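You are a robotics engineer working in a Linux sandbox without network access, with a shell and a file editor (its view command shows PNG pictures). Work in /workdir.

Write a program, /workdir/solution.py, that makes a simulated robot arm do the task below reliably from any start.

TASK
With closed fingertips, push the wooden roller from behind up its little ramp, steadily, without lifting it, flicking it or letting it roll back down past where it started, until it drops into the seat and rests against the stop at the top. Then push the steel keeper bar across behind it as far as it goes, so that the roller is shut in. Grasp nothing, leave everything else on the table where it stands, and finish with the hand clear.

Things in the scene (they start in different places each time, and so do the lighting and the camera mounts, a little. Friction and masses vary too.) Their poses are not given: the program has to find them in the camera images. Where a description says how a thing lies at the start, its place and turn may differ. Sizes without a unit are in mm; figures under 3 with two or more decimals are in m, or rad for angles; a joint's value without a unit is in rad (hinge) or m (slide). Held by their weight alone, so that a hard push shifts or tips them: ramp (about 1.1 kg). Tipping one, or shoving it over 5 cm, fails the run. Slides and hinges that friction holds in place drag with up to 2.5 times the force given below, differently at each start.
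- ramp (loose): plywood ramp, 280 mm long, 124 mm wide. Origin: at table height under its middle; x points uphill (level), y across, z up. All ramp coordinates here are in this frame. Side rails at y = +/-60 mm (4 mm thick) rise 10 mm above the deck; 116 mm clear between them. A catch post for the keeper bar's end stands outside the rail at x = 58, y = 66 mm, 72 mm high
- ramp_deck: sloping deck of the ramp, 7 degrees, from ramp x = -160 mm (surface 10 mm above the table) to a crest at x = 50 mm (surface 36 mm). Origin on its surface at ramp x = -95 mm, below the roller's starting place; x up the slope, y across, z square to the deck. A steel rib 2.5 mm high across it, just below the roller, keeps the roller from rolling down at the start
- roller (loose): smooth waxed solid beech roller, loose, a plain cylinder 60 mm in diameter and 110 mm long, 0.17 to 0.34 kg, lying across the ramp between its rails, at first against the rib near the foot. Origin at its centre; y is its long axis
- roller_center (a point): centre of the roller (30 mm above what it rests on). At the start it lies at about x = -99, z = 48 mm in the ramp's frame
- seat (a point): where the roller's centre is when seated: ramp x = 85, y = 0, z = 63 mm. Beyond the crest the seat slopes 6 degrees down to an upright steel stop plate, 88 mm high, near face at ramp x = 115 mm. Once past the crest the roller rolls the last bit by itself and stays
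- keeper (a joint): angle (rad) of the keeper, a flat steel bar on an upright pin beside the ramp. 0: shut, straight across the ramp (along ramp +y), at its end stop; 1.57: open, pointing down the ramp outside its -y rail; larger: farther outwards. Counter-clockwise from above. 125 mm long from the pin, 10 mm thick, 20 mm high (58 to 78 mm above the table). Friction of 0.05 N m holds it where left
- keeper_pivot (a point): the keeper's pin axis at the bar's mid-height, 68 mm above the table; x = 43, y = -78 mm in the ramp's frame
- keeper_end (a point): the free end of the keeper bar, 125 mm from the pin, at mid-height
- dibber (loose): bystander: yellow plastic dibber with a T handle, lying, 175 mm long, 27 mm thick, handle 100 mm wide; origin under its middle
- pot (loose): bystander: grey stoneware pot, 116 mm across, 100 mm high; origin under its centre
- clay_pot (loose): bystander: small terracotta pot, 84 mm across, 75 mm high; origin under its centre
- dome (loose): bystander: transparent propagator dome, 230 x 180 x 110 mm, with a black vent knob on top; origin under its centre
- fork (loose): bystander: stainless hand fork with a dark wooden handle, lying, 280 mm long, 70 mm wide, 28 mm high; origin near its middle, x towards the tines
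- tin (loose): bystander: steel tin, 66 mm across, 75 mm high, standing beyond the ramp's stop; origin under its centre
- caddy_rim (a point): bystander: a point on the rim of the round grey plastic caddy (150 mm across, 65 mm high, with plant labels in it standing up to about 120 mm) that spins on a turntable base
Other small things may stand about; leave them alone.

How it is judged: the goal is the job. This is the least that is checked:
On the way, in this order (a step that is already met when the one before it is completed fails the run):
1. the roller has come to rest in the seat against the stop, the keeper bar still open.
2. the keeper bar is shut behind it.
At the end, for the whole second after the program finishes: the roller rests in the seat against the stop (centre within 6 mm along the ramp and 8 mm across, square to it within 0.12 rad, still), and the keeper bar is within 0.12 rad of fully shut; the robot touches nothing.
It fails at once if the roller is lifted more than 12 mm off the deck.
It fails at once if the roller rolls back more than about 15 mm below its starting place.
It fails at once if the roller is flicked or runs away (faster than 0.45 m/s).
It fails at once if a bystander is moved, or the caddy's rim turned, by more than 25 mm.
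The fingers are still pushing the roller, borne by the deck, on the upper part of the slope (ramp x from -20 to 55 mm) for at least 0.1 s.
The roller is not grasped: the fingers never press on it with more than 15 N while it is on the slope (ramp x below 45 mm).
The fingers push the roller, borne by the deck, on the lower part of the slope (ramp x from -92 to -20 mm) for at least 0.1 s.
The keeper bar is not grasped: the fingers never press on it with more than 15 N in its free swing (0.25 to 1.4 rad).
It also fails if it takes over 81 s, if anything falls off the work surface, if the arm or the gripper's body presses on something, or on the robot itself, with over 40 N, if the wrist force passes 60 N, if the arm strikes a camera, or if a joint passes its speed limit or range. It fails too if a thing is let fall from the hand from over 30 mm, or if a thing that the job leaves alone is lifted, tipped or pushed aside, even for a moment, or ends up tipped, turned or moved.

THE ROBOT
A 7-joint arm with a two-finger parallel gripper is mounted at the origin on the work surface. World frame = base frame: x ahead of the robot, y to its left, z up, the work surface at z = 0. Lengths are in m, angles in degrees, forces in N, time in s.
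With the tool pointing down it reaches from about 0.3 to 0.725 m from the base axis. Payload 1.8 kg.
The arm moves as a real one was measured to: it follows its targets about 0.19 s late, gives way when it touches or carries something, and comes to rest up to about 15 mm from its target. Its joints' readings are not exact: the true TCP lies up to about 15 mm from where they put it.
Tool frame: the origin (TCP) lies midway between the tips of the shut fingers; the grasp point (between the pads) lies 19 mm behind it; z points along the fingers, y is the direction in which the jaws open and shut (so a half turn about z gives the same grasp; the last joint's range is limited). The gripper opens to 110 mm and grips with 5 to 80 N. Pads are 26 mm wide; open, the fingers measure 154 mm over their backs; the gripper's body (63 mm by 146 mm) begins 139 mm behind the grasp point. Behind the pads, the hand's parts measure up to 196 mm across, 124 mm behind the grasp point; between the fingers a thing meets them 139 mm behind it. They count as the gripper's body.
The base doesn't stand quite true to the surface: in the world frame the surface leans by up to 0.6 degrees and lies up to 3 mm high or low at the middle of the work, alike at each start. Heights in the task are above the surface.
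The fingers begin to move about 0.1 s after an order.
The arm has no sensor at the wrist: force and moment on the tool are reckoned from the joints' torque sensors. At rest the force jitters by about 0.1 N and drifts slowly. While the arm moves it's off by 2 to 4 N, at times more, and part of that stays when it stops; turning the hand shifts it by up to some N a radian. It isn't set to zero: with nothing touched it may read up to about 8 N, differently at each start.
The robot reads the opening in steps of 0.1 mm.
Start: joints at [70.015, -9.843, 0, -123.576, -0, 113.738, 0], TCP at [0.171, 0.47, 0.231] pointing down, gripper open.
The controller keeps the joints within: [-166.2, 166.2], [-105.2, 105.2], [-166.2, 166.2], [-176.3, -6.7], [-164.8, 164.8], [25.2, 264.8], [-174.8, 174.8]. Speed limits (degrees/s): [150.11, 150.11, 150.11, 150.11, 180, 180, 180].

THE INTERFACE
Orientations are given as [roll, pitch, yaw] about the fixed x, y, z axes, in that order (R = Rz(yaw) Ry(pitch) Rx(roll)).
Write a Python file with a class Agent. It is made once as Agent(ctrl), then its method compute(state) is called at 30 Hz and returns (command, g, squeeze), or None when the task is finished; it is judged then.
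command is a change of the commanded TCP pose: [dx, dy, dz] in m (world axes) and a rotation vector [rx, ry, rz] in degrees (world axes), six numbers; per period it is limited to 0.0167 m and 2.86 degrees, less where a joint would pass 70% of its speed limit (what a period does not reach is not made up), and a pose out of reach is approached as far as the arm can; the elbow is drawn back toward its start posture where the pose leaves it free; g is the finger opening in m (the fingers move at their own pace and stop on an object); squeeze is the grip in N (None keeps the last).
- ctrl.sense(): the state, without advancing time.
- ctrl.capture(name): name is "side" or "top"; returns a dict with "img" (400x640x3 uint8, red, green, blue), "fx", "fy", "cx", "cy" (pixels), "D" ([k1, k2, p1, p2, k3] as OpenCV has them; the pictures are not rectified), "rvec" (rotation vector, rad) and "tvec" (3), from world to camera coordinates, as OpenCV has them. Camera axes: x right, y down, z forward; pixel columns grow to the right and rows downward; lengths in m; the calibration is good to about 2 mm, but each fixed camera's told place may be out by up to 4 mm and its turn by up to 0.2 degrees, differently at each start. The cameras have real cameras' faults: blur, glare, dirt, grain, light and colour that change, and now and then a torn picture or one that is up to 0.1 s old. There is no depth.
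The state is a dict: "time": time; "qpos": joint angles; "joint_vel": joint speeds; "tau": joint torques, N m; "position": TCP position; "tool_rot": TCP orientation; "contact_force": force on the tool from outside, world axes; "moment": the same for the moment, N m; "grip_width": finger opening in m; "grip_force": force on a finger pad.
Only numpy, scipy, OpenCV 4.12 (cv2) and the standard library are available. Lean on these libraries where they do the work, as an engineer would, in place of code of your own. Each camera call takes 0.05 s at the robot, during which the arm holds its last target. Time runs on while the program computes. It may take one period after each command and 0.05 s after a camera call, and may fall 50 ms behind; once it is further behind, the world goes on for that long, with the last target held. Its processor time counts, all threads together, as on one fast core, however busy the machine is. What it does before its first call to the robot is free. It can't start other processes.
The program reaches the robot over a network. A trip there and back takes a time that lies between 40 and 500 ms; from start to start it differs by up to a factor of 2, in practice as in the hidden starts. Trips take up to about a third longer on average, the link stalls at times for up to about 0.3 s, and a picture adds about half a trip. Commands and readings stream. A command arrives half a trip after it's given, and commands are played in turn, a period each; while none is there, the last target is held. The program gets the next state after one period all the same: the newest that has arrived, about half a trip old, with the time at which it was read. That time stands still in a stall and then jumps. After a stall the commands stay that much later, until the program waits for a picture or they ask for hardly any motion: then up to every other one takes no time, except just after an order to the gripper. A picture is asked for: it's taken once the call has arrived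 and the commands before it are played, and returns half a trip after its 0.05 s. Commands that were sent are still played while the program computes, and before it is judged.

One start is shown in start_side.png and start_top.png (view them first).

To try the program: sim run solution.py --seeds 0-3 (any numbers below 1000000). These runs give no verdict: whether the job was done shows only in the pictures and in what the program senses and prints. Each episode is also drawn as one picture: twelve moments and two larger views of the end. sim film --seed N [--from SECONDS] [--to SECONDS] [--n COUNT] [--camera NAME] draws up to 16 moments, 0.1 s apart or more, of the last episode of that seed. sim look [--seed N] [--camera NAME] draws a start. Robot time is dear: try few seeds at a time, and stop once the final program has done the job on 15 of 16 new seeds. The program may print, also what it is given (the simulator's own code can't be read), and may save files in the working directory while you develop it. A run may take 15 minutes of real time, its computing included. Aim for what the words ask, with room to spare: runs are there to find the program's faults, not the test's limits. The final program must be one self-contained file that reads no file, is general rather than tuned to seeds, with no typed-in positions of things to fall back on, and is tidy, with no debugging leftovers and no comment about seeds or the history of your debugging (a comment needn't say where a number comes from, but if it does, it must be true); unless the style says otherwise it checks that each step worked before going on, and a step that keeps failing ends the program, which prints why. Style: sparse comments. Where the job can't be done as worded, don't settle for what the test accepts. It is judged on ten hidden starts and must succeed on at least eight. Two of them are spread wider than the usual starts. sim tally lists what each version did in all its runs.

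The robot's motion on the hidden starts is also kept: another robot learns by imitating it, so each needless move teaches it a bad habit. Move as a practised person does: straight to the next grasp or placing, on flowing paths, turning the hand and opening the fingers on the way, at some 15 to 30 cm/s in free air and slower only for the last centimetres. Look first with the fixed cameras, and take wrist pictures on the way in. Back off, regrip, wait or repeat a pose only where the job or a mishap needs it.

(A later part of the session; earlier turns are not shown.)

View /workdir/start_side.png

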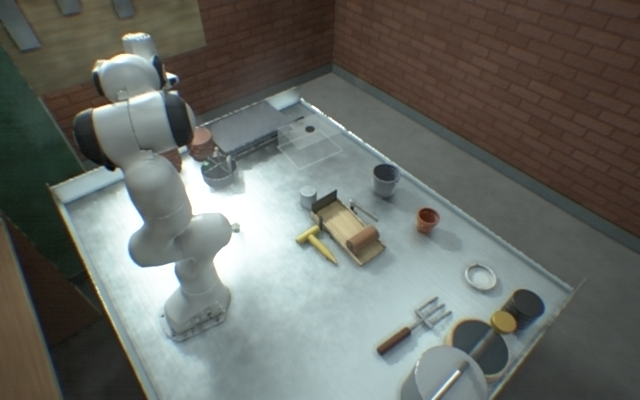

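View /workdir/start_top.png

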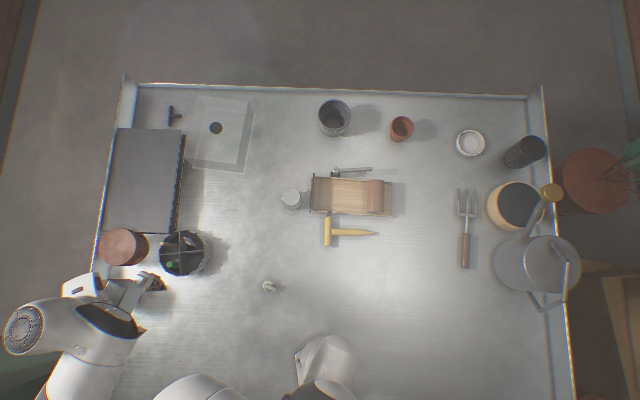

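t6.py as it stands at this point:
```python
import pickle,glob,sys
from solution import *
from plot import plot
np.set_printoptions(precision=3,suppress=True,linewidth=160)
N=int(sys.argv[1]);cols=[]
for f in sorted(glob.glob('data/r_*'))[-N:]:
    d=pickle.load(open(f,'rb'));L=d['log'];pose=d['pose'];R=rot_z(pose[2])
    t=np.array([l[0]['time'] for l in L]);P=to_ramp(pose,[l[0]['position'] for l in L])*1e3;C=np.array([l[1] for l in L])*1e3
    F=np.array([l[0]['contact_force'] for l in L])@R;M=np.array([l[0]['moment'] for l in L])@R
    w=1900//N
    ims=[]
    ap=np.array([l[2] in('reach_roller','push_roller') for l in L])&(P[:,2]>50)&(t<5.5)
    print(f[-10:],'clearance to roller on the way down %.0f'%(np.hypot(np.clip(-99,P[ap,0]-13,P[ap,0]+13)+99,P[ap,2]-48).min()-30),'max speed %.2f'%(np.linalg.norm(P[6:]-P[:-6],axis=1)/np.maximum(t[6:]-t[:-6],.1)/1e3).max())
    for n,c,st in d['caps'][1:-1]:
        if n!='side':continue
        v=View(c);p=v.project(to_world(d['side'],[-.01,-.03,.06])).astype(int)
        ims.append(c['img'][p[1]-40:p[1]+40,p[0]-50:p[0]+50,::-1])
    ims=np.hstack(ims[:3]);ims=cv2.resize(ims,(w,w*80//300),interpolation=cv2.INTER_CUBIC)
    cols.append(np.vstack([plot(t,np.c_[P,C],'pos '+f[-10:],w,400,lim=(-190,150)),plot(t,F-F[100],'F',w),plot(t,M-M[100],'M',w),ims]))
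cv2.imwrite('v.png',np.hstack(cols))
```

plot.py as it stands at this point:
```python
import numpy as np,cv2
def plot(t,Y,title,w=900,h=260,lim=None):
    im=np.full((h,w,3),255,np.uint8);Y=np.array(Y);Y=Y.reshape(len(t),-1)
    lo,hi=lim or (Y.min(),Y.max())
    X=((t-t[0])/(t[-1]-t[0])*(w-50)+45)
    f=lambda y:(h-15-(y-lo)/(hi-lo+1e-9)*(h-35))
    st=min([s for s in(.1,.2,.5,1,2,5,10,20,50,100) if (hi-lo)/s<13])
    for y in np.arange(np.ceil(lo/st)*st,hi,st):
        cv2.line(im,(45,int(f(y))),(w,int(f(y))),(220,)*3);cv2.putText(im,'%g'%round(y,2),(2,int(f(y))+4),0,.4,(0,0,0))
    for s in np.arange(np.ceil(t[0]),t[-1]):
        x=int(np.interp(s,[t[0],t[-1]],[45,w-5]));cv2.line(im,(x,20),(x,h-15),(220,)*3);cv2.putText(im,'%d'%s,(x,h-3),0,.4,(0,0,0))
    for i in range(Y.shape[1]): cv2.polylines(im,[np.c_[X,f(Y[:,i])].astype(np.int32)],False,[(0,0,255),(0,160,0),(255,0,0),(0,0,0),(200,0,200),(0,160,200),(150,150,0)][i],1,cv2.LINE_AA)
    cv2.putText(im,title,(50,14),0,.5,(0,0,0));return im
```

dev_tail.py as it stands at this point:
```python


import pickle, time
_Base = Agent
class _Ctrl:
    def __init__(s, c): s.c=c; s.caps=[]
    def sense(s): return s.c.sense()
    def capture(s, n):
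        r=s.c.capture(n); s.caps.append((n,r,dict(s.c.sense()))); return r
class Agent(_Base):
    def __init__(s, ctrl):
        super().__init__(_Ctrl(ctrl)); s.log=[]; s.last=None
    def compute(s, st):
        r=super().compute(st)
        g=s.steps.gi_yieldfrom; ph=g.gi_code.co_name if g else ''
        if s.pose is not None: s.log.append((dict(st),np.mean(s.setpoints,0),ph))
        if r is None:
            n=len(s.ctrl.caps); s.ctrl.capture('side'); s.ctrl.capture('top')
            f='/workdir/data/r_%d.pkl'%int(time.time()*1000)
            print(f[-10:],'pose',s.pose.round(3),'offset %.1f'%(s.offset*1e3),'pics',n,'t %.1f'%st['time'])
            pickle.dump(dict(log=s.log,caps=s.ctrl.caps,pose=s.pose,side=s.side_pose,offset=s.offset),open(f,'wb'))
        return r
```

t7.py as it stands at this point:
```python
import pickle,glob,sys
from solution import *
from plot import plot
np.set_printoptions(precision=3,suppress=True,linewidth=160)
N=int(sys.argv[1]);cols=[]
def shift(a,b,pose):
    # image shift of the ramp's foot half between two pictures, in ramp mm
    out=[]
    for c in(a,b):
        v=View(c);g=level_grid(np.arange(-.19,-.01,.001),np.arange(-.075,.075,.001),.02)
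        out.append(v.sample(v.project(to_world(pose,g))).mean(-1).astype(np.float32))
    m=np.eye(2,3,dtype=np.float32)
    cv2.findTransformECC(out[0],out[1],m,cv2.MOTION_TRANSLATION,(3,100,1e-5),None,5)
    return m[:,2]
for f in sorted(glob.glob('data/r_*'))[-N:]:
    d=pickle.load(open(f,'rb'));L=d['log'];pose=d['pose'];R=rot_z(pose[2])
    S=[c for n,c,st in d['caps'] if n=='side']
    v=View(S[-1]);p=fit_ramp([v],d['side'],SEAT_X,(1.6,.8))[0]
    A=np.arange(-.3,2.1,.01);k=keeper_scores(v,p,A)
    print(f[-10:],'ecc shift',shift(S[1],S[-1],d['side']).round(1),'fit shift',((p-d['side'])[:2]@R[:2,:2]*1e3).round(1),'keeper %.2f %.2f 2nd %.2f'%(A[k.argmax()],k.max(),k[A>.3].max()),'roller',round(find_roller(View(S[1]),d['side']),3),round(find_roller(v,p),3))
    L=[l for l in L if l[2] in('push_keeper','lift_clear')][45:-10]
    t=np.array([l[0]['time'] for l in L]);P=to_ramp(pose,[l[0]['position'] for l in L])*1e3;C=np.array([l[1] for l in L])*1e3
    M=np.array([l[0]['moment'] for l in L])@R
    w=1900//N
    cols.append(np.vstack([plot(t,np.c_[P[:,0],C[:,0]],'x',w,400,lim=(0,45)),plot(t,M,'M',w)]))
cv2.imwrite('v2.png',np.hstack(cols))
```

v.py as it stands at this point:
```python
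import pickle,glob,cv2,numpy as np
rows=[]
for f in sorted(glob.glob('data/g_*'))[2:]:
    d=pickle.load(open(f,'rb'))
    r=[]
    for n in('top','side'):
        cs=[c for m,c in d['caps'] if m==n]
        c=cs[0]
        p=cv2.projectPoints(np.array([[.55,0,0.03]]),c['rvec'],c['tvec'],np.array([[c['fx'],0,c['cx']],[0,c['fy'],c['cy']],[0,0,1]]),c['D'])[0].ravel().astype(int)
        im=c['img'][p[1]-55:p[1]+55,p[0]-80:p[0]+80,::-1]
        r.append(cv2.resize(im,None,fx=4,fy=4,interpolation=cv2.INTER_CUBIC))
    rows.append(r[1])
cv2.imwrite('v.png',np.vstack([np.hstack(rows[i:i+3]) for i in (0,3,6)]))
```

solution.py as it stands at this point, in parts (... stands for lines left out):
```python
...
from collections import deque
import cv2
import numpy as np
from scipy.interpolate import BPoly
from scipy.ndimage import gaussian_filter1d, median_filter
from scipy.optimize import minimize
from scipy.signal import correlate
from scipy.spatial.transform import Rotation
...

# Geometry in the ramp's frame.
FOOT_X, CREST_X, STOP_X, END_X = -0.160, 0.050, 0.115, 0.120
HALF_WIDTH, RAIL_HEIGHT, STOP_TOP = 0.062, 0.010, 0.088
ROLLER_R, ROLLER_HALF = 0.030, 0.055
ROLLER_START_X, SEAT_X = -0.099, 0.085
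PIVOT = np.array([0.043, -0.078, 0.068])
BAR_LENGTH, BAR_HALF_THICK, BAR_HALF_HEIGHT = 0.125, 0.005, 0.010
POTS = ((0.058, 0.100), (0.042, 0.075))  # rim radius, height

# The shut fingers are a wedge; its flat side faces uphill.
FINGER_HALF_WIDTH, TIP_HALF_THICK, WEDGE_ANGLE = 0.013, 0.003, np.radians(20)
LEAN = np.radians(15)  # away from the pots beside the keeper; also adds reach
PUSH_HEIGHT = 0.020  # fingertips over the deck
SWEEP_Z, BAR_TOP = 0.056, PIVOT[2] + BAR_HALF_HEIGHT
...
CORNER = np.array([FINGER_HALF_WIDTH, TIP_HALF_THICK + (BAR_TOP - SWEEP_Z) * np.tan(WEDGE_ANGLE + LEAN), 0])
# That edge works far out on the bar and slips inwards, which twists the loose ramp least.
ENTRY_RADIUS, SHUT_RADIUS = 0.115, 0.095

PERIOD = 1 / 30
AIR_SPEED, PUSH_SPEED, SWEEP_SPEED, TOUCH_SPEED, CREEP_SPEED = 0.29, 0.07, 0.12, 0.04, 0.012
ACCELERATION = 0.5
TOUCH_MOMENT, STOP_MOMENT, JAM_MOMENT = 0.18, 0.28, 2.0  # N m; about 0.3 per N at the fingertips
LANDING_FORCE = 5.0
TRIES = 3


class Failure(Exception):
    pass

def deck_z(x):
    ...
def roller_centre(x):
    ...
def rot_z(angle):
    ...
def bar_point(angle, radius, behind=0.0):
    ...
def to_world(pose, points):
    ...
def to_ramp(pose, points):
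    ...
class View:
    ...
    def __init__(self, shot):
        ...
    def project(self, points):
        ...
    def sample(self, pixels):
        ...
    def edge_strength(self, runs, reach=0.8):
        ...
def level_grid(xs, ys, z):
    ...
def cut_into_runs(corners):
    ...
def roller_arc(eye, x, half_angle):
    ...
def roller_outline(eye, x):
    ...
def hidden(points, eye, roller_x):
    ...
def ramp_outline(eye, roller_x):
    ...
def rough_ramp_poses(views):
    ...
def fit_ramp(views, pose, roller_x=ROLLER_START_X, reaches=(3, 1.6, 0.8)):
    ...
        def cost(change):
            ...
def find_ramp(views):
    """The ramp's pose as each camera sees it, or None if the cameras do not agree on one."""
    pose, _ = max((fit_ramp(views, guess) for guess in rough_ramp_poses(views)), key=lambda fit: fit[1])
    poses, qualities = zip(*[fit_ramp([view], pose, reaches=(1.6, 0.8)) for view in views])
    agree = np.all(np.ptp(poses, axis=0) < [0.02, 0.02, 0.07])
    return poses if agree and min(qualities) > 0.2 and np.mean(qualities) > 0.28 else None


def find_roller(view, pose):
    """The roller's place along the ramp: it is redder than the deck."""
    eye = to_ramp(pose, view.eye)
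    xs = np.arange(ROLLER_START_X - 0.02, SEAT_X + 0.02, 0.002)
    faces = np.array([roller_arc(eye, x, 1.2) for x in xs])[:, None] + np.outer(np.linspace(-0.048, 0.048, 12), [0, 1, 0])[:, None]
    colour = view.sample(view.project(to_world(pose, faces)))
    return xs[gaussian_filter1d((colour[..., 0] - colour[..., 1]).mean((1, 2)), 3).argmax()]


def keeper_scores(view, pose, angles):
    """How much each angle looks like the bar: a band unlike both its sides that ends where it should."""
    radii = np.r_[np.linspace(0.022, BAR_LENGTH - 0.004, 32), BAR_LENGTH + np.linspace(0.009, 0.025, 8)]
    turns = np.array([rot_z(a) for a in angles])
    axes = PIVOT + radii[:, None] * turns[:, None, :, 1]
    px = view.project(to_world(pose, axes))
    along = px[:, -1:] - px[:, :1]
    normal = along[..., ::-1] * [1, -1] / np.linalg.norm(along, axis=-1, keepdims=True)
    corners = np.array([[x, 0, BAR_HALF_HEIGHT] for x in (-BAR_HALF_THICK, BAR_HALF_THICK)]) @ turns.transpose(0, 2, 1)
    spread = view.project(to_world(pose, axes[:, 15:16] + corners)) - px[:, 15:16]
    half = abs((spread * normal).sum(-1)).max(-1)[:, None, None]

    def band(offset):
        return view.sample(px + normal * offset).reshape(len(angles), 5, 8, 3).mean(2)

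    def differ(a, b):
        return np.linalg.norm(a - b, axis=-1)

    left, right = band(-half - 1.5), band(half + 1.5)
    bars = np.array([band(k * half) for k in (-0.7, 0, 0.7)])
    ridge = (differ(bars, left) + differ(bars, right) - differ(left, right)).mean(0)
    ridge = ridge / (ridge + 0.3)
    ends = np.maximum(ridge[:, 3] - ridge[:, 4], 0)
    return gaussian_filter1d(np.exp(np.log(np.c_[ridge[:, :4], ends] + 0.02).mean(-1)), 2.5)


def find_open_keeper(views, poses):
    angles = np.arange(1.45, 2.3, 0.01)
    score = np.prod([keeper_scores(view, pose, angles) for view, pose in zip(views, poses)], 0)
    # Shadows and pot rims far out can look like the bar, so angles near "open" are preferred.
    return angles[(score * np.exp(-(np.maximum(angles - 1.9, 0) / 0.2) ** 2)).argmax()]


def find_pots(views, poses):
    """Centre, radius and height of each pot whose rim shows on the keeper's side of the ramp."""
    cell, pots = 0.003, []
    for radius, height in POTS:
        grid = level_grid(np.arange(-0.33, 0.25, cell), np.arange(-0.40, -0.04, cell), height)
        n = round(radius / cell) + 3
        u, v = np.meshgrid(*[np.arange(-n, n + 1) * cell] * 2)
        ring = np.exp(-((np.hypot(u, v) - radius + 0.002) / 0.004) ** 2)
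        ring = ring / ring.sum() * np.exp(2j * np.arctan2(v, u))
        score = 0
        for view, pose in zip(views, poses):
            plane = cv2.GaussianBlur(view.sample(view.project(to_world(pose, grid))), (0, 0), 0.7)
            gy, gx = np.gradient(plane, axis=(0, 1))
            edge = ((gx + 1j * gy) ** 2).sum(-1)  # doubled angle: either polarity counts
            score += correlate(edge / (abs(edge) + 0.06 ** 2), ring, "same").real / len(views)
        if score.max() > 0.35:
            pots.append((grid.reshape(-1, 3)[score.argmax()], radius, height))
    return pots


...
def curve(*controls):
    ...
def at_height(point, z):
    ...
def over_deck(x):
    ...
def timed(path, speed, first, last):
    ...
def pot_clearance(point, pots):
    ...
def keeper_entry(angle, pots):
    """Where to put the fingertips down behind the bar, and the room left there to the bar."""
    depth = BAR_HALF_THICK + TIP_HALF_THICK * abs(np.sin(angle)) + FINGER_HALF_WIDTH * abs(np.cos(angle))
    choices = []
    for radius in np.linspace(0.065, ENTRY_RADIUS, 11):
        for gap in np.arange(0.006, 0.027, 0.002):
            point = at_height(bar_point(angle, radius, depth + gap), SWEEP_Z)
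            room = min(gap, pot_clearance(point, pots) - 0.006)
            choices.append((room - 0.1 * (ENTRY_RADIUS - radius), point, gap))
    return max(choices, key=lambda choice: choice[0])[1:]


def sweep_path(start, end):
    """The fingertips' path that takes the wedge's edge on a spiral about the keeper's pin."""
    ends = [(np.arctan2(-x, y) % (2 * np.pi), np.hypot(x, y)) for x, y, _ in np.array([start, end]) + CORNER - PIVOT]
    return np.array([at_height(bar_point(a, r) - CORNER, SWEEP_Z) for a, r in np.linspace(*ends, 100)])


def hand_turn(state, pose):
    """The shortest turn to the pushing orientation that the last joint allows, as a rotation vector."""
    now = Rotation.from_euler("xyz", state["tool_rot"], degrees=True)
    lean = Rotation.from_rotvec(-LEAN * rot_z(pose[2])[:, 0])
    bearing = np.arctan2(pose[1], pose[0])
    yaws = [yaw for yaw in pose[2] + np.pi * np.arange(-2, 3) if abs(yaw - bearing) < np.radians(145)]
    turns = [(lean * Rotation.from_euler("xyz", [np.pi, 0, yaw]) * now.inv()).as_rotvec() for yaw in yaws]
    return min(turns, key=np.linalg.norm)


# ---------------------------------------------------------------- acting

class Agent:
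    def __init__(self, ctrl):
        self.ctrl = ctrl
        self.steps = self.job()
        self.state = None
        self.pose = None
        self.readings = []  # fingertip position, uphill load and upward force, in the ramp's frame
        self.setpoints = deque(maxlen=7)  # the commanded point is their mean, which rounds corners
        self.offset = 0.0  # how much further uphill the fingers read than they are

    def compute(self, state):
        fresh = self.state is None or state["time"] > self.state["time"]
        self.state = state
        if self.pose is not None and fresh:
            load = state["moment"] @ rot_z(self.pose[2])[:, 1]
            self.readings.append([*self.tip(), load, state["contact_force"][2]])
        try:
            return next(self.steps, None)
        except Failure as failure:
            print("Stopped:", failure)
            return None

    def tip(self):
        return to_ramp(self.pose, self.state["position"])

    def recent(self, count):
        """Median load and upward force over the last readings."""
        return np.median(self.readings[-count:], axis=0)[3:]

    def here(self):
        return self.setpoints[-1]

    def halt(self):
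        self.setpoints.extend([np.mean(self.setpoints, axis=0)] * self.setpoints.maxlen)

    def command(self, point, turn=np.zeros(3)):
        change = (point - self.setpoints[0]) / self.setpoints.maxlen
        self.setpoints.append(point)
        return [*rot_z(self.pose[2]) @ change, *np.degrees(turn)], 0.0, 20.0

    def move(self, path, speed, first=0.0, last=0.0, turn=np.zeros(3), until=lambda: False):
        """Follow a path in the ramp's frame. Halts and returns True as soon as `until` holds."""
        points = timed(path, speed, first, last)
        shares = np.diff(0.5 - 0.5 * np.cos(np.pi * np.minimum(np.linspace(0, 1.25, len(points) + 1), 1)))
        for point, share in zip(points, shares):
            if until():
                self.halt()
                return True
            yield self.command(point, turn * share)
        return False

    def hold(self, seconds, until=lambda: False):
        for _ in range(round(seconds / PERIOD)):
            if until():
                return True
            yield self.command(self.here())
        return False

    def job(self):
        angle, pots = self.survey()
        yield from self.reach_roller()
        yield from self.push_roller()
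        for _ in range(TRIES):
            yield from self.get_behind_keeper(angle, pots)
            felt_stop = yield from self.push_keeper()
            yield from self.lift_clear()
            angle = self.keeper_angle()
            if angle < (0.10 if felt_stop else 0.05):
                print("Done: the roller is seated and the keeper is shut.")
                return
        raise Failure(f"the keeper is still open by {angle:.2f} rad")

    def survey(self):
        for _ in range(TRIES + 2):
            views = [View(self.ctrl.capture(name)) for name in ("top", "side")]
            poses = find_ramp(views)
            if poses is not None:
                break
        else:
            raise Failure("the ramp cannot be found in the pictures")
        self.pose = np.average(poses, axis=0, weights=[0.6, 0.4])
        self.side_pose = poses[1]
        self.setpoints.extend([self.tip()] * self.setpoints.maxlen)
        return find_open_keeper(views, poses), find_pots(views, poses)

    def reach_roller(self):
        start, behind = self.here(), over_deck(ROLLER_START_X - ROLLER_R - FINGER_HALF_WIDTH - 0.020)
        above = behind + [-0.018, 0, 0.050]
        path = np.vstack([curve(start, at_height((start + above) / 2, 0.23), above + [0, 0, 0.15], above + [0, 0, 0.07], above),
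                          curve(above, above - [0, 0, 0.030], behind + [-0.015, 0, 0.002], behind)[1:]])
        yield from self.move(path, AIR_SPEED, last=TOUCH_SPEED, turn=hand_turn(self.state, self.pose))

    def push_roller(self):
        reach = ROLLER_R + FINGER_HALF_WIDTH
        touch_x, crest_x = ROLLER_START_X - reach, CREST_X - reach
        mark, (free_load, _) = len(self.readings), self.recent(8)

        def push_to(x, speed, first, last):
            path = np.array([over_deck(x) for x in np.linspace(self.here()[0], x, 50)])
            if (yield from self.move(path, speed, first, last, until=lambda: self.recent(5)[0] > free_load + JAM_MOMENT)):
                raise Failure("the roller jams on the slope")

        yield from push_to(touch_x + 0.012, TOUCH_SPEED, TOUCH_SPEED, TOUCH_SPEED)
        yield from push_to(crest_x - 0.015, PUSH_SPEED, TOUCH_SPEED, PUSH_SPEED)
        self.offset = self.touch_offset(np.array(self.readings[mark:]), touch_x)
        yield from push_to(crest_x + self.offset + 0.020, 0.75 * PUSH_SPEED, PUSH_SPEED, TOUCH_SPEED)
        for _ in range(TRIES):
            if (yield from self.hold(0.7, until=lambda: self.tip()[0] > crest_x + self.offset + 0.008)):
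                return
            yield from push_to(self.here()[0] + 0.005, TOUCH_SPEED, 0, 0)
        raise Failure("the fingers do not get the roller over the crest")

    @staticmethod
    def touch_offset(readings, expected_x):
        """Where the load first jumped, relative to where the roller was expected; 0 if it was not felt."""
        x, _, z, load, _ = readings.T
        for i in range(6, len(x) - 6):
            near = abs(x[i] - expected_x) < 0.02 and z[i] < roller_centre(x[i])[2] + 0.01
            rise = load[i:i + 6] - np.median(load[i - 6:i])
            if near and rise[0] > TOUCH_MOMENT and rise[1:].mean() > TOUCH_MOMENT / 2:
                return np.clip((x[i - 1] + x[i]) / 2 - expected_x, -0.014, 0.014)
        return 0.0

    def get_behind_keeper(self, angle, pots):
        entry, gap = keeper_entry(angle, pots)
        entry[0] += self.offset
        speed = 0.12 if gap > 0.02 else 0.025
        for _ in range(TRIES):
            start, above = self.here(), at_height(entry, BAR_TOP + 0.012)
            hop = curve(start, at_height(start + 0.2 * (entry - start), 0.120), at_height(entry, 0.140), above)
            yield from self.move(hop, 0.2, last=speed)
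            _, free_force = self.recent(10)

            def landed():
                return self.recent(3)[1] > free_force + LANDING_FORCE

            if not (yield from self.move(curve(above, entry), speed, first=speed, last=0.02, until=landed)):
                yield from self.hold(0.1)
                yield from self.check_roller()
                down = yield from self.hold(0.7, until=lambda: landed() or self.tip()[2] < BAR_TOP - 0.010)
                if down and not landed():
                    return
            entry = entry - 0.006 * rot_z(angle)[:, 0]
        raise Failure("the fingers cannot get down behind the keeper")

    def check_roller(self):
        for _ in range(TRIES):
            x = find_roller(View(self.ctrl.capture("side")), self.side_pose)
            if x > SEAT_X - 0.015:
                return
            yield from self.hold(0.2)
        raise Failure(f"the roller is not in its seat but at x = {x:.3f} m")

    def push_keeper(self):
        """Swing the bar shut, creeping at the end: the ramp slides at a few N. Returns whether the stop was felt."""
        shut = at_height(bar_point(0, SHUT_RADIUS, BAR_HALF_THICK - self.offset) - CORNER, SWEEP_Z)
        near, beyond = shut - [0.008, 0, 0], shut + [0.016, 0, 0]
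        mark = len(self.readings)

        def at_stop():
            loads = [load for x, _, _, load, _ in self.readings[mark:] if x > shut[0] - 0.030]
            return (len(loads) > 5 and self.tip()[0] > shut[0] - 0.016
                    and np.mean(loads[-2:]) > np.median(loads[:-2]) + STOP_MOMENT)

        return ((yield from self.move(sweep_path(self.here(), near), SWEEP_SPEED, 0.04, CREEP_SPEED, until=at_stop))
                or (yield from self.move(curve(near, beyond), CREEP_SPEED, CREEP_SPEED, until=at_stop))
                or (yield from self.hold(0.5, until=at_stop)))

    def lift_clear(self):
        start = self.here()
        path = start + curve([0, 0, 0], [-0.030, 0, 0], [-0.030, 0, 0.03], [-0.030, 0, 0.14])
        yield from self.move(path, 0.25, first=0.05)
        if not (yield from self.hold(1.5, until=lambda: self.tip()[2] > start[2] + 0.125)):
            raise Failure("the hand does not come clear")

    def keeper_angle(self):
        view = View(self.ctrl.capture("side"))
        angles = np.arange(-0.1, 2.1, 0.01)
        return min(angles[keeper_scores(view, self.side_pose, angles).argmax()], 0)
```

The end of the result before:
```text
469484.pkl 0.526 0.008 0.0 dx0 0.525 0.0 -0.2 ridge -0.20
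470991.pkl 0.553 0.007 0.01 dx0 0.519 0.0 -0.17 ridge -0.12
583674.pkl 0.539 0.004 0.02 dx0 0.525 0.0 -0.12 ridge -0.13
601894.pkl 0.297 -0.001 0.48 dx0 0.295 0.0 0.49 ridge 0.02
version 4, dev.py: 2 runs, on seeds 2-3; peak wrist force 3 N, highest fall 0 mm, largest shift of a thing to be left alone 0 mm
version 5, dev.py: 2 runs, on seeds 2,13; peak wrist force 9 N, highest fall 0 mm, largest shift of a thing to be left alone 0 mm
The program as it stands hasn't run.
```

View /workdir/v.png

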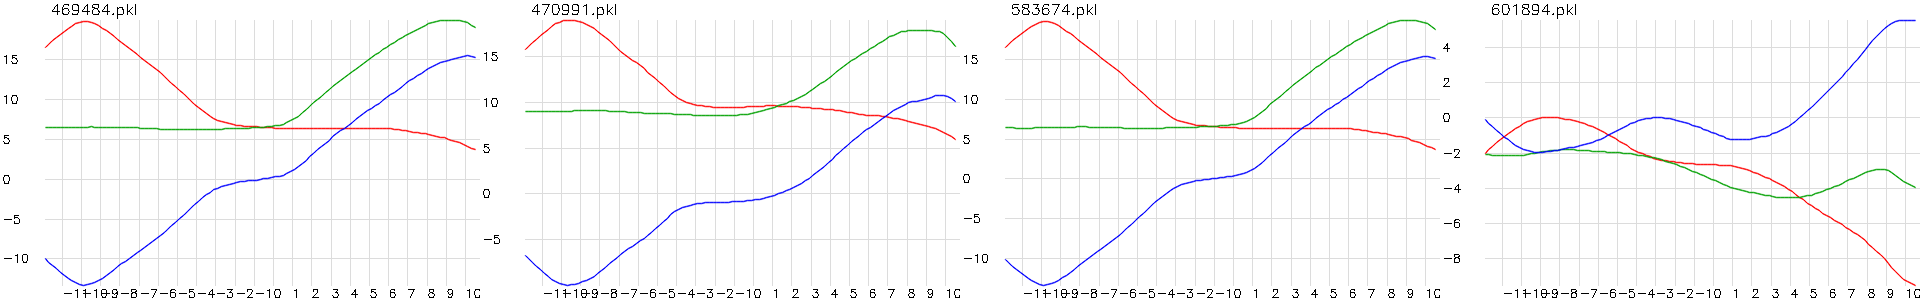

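```bash
cd /workdir; python3 - <<'E'
s=open('solution.py').read()
def rep(a,b):
    global s
    assert s.count(a)==1,a
    s=s.replace(a,b)
def span(a,b,new):
    global s
    i=s.index(a); j=s.index(b) if b else len(s)
    s=s[:i]+new+s[j:]
span("def find_roller","def keeper_scores",'''def roller_is_seated(before, after, pose):
    """The roller is redder than the deck, so the seat must be what has reddened most."""
    eye = to_ramp(pose, after.eye)
    xs = np.arange(ROLLER_START_X, SEAT_X + 0.02, 0.004)
    across = np.outer(np.linspace(-0.048, 0.048, 12), [0, 1, 0])
    faces = to_world(pose, np.array([roller_arc(eye, x, 1.2) for x in xs])[:, None] + across[:, None])
    change = after.sample(after.project(faces)) - before.sample(before.project(faces))
    reddening = (change[..., 0] - change[..., 1]).mean((1, 2))
    return xs[reddening.argmax()] > SEAT_X - 0.012 and np.ptp(reddening) > 0.025


''')
rep('''def find_pots(''','''def find_swung_keeper(view, pose):
    """The bar's angle from the direction of its long edges; the ramp may have slipped a little."""
    eye = to_ramp(pose, view.eye)
    angles, outlines = np.arange(-0.04, 2.1, 0.02), []
    for angle in angles:
        far = np.sign(rot_z(angle)[:, 0] @ (eye - PIVOT)) * BAR_HALF_THICK
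        edges = [[bar_point(angle, r, behind) + [0, 0, z] for r in (0.020, BAR_LENGTH - 0.003)]
                 for behind, z in ((far, BAR_HALF_HEIGHT), (-far, BAR_HALF_HEIGHT), (-far, -BAR_HALF_HEIGHT))]
        outlines.append([run for edge in edges for run in cut_into_runs(edge)])
    score = np.max([view.edge_strength(to_world(pose, np.array(outlines) + [slip, 0, 0])).mean(-1)
                    for slip in np.arange(-0.004, 0.011, 0.002)], 0)
    return angles[score.argmax()]


def find_pots(''')
rep("np.arctan2(-x, y) % (2 * np.pi)","np.arctan2(-x, y)")
rep("LANDING_FORCE = 5.0","LANDING_FORCE = 4.0")
rep("np.arange(0.006, 0.027, 0.002)","np.arange(0.006, 0.029, 0.002)")
rep("pot_clearance(point, pots) - 0.006","pot_clearance(point, pots) - 0.003")
rep("        self.offset = 0.0  # how much further uphill the fingers read than they are\n","")
rep("        self.pose = None\n","        self.pose = None  # the ramp's, in the arm's coordinates\n        self.side_pose = None  # the ramp's, as the side camera sees it\n        self.first_view = None\n")
rep("self.side_pose = poses[1]","self.first_view, self.side_pose = views[1], poses[1]")
rep('''        self.offset = self.touch_offset(np.array(self.readings[mark:]), touch_x)
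''','''        self.shift_frame(touch_offset(np.array(self.readings[mark:]), touch_x))
''')
rep("crest_x + self.offset + 0.020","crest_x + 0.020")
rep("crest_x + self.offset + 0.008","crest_x + 0.008")
rep("BAR_HALF_THICK - self.offset","BAR_HALF_THICK")
i=s.index("    @staticmethod"); j=s.index("    def get_behind_keeper")
body=''.join(l[4:] if l.strip() else l for l in s[i:j].splitlines(True)[1:])
s=s[:i]+s[j:]
rep("class Agent:",body+"\nclass Agent:")
rep('''    def command(self''','''    def shift_frame(self, uphill):
        self.pose[:2] = to_world(self.pose, [uphill, 0, 0])[:2]
        self.setpoints.extend([point - [uphill, 0, 0] for point in self.setpoints])

    def command(self''')
span("    def get_behind_keeper","    def push_keeper",'''    def get_behind_keeper(self, angle, pots):
        entry, gap = keeper_entry(angle, pots)
        tight = gap < 0.022
        speed = TOUCH_SPEED if tight else 0.12
        start, above = self.here(), at_height(entry, BAR_TOP + 0.016)
        hop = curve(start, at_height(start + 0.2 * (entry - start), 0.120), at_height(entry, 0.140), above)
        yield from self.move(hop, 0.2, last=speed)
        if tight:  # the arm stops short of its target by more than such a gap allows
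            yield from self.hold(0.8, until=lambda: self.tip()[2] < above[2] + 0.005)
            entry[:2] += np.clip(entry - self.tip(), -0.010, 0.010)[:2]
        free_force = self.recent(10)[1]

        def landed():
            return self.recent(3)[1] > free_force + LANDING_FORCE

        for _ in range(TRIES):
            path = curve(self.here(), at_height(entry, above[2]), at_height(entry, above[2]), entry)
            if not (yield from self.move(path, speed, first=speed, last=0.02, until=landed)):
                yield from self.hold(0.1)
                yield from self.check_roller()
                if (yield from self.hold(0.7, until=lambda: self.tip()[2] < SWEEP_Z + 0.008)):
                    return
            yield from self.move(curve(self.here(), at_height(self.here(), above[2])), 0.1)
            entry = entry - 0.007 * rot_z(angle)[:, 0]
        raise Failure("the fingers cannot get down behind the keeper")

    def check_roller(self):
        for _ in range(TRIES):
            if self.seated or roller_is_seated(self.first_view, View(self.ctrl.capture("side")), self.side_pose):
                self.seated = True
                return
            yield from self.hold(0.2)
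        raise Failure("the roller is not in its seat")

''')
rep("        self.first_view = None\n","        self.first_view = None\n        self.seated = False\n")
span("\n    def keeper_angle",None,"")
rep('''            angle = self.keeper_angle()
            if angle < (0.10 if felt_stop else 0.05):
                print("Done: the roller is seated and the keeper is shut.")
                return
''','''            for _ in range(2):  # a single picture may be torn
                angle = find_swung_keeper(View(self.ctrl.capture("side")), self.side_pose)
                if angle < (0.09 if felt_stop else 0.05):
                    print("Done: the roller is seated and the keeper is shut.")
                    return
''')
open('solution.py','w').write(s)
t=open('dev_tail.py').read()
t=t.replace("s.log=[]; s.last=None","s.log=[]; s.offset=0\n    def shift_frame(s,u):\n        s.offset=u; super().shift_frame(u)\n    def push_keeper(s):\n        r=yield from super().push_keeper(); print('felt',r,'at %.1f'%(s.tip()[0]*1e3)); return r")
open('dev_tail.py','w').write(t)
t=open('t7.py').read()
t=t.replace("    cv2.findTransformECC(out[0],out[1],m,cv2.MOTION_TRANSLATION,(3,100,1e-5),None,5)","    try: cv2.findTransformECC(out[0],out[1],m,cv2.MOTION_TRANSLATION,(3,100,1e-5),None,5)\n    except: m[:]=99")
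i=t.index("    v=View(S[-1])");j=t.index("    L=[l for")
t=t[:i]+"    print(f[-10:],'ecc shift',shift(S[1],S[-1],d['side']).round(1),'keeper %.2f'%find_swung_keeper(View(S[-1]),d['side']))\n    continue\n"+t[j:]
t=t.replace("cv2.imwrite","#")
open('t7.py','w').write(t)
E
cat solution.py dev_tail.py > dev.py; sim run dev.py --seeds 12-13; sim run dev.py --seeds 10; python3 t6.py 3; python3 t7.py 3
```

View /workdir/v.png

```text
seed 12: ran (15.59 s, 0.28 s of it while the program computed)
  peaks (forces smoothed over 0.04 s; joint_speed as a share of its limit): {'wrist_N': 2.52, 'joint_speed': 0.48}
  printed:
    felt True at 19.4
    Done: the roller is seated and the keeper is shut.
    686844.pkl pose [ 0.582 -0.002  1.51 ] offset 0.0 pics 4 t 13.6
seed 13: ran (20.51 s, 0.26 s of it while the program computed)
  peaks (forces smoothed over 0.04 s; joint_speed as a share of its limit): {'wrist_N': 9.12, 'joint_speed': 0.35}
  printed:
    felt True at 24.9
    Done: the roller is seated and the keeper is shut.
    691738.pkl pose [0.567 0.058 1.369] offset -2.2 pics 4 t 18.4
seed 12 drawn, picture: /workdir/pics/film_19_12.png
seed 13 drawn, picture: /workdir/pics/film_19_13.png
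2 run
seed 10: ran (16.51 s, 0.31 s of it while the program computed)
  peaks (forces smoothed over 0.04 s; joint_speed as a share of its limit): {'wrist_N': 2.94, 'joint_speed': 0.48}
  printed:
    felt True at 26.2
    Done: the roller is seated and the keeper is shut.
    712834.pkl pose [ 0.602 -0.101  1.282] offset -7.9 pics 4 t 14.5
seed 10 drawn, picture: /workdir/pics/film_20_10.png
1 run
686844.pkl clearance to roller on the way down 24 max speed 0.31
691738.pkl clearance to roller on the way down 23 max speed 0.31
712834.pkl clearance to roller on the way down 19 max speed 0.30
686844.pkl ecc shift [-0.5 -1.4] keeper -0.02
691738.pkl ecc shift [99. 99.] keeper 0.00
712834.pkl ecc shift [1.3 1.3] keeper -0.02
```

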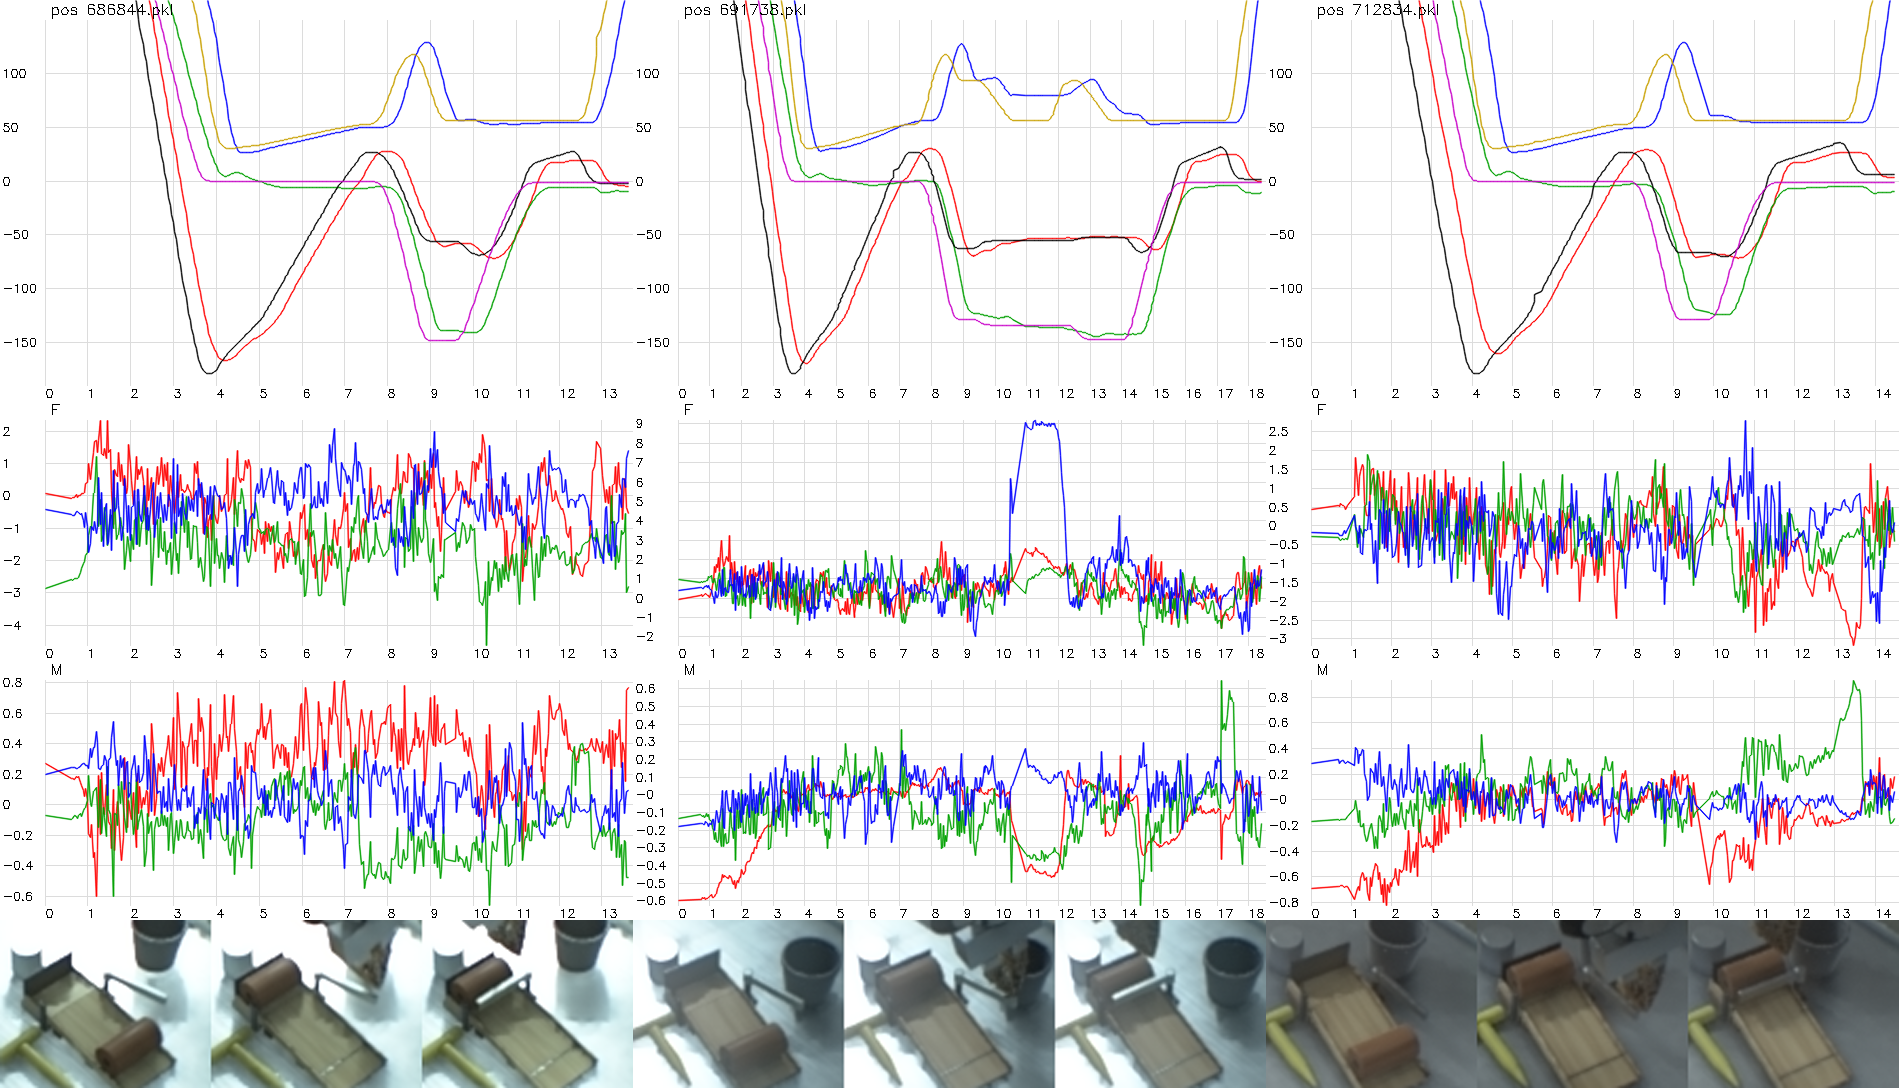

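```bash
cd /workdir; cat > t10.py <<'E'
import pickle,glob,sys
from solution import *
T=[]
for f in sorted(glob.glob('data/r_*')):
    d=pickle.load(open(f,'rb'));S=[(c,st) for n,c,st in d['caps'] if n=='side']
    col=[]
    for c,st in(S[1],S[-1]):
        if c is S[1][0]:
            L=[l[0] for l in d['log'] if l[0]['time']>st['time']+.05];st=L[0] if L else st
        v=View(c);k=6;p=v.project(st['position']);o=p.astype(int)-[24,42]
        im=cv2.resize(c['img'][o[1]:o[1]+56,o[0]:o[0]+45,::-1],None,fx=k,fy=k,interpolation=cv2.INTER_CUBIC)
        R=Rotation.from_euler('xyz',st['tool_rot'],degrees=True).as_matrix()
        for x in(-.013,.013):
            P=np.array([[x,-.043,-.11],[x,-.003,0],[x,.003,0],[x,.043,-.11]])@R.T+st['position']
            cv2.polylines(im,[((v.project(P)-o+.5)*k).astype(np.int32)],False,(0,0,255))
        col.append(im)
    T.append(np.vstack(col))
    L=d['log'];pose=d['pose'];Rz=rot_z(pose[2])
    V=[View(c) for n,c,st in d['caps'][:2]];ps=find_ramp(V);a=find_open_keeper(V,ps)
    L=[l for l in L if l[2] in('get_behind_keeper','push_keeper')]
    P=to_ramp(pose,[l[0]['position'] for l in L]);M=np.array([l[0]['moment'] for l in L])@Rz
    i0=np.argmax(P[:,1]<-.11);base=np.median(M[i0-10:i0+3,0]);i=i0+np.argmax((M[i0:,0]<base-.25)&(P[i0:,2]<.07))
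    n=rot_z(a)[:,0];cy=.003+(.078-P[i,2])*.7
    print(f[-10:],'a %.2f'%a,'gap at first touch %.1f'%(1e3*(min(-(P[i]+[s*.013,cy,0]-PIVOT)@n for s in(-1,1))-.005)),'side-top',((ps[1]-ps[0])[:2]*1e3).round(1),'off',d['offset'])
cv2.imwrite('v.png',np.hstack(T))
E
python3 t10.py; sim tally | tail -2
```

View /workdir/v.png

```text
469484.pkl a 1.71 gap at first touch 2.1 side-top [ 1.9 -0.4] off 0.0
470991.pkl a 1.82 gap at first touch 7.7 side-top [-3.1 -2.9] off -0.002407883924021803
583674.pkl a 1.71 gap at first touch 1.9 side-top [ 1.9 -0.4] off -0.002548008329502166
601894.pkl a 1.82 gap at first touch 23.7 side-top [-11.8  -5.8] off -0.0022102704397933826
686844.pkl a 1.86 gap at first touch 3.0 side-top [-3.6 -4.1] off 0.0
691738.pkl a 1.82 gap at first touch 15.3 side-top [-11.8  -5.8] off -0.0022102704397933826
712834.pkl a 1.69 gap at first touch 10.5 side-top [4.6 0.2] off -0.007935883144136152
version 6, dev.py: 3 runs, on seeds 10,12-13; peak wrist force 9 N, highest fall 0 mm, largest shift of a thing to be left alone 0 mm
The program as it stands hasn't run.
```

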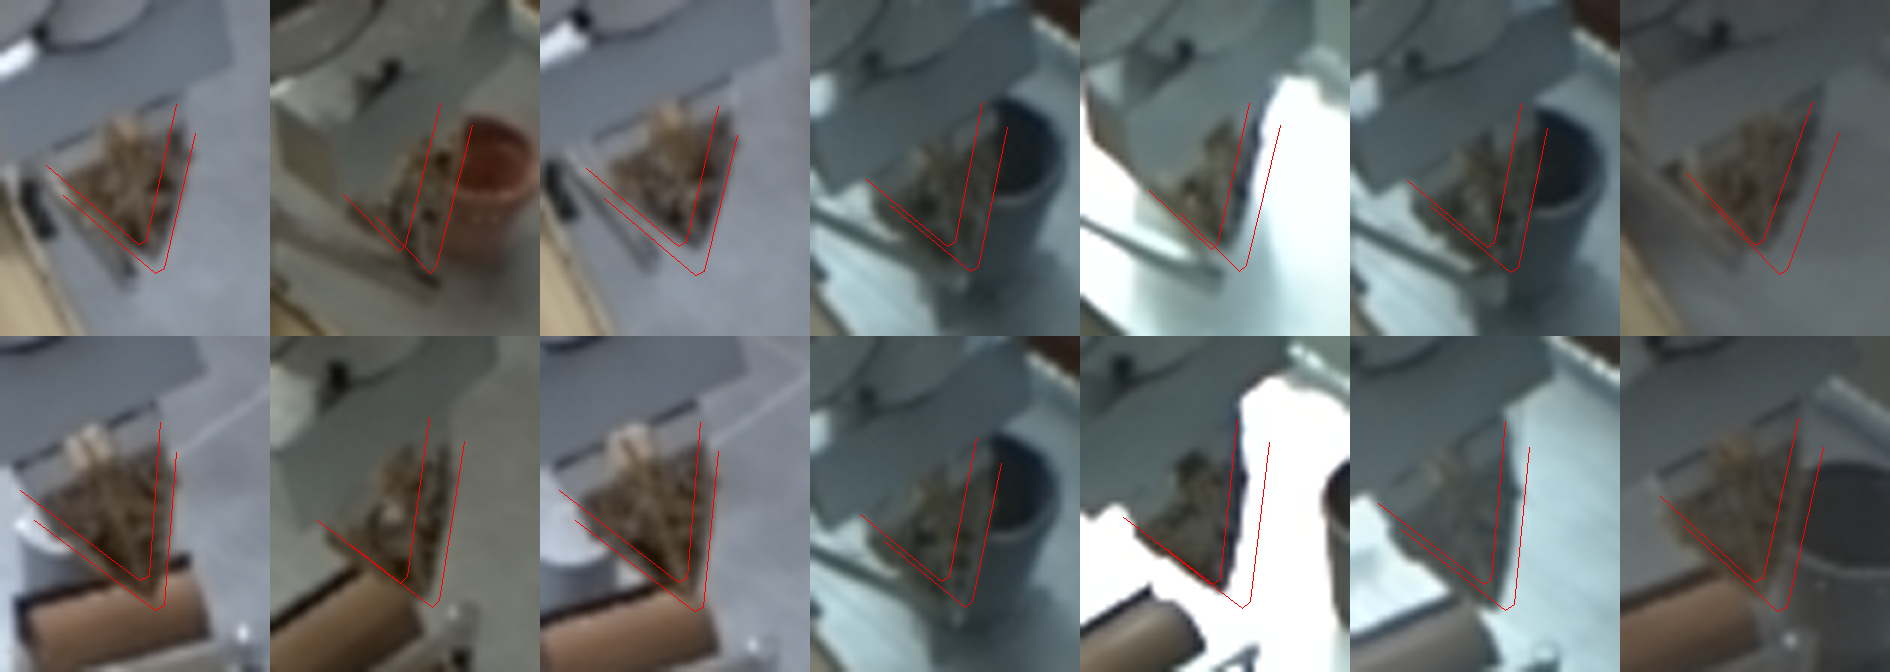

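```bash
cd /workdir; cat > t11.py <<'E'
import pickle,glob,sys
from solution import *
from plot import plot
T=[]
for f in sorted(glob.glob('data/r_*'))[-int(sys.argv[1]):]:
    d=pickle.load(open(f,'rb'));pose=d['pose'].copy();Rz=rot_z(pose[2]);col=[]
    for ph,lo,hi in((('push_roller',),-.175,-.10),(('push_keeper','lift_clear'),-.02,.05)):
        L=[l for l in d['log'] if l[2] in ph]
        P=to_ramp(pose,[l[0]['position'] for l in L]);M=np.array([l[0]['moment'] for l in L])@Rz;t=np.array([l[0]['time'] for l in L])
        k=(P[:,0]>lo)&(P[:,0]<hi)&(P[:,2]<.062)
        if k.sum()<3: col.append(np.zeros((250,380,3),np.uint8));continue
        if len(ph)==1: col.append(plot(P[k,0]*100,M[k,1],f[-10:]+' %.1f'%(d['offset']*1e3),380,250))
        else: col.append(plot(t[k],np.c_[M[k,1],(P[k,0]-.025)*20],'',380,250))
    T.append(np.vstack(col))
T+=[T[0]*0]*(-len(T)%5)
cv2.imwrite('v.png',np.vstack([np.hstack(T[i:i+5]) for i in range(0,len(T),5)]))
E
python3 t11.py 7
```

View /workdir/v.png

```text
Traceback (most recent call last):
  File "/workdir/t11.py", line 9, in <module>
    P=to_ramp(pose,[l[0]['position'] for l in L]);M=np.array([l[0]['moment'] for l in L])@Rz;t=np.array([l[0]['time'] for l in L])
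  File "/workdir/solution.py", line 73, in to_ramp
    return (np.asarray(points) - [pose[0], pose[1], 0]) @ rot_z(pose[2])
            ~~~~~~~~~~~~~~~~~~~^~~~~~~~~~~~~~~~~~~~~~~
ValueError: operands could not be broadcast together with shapes (0,) (3,)
```

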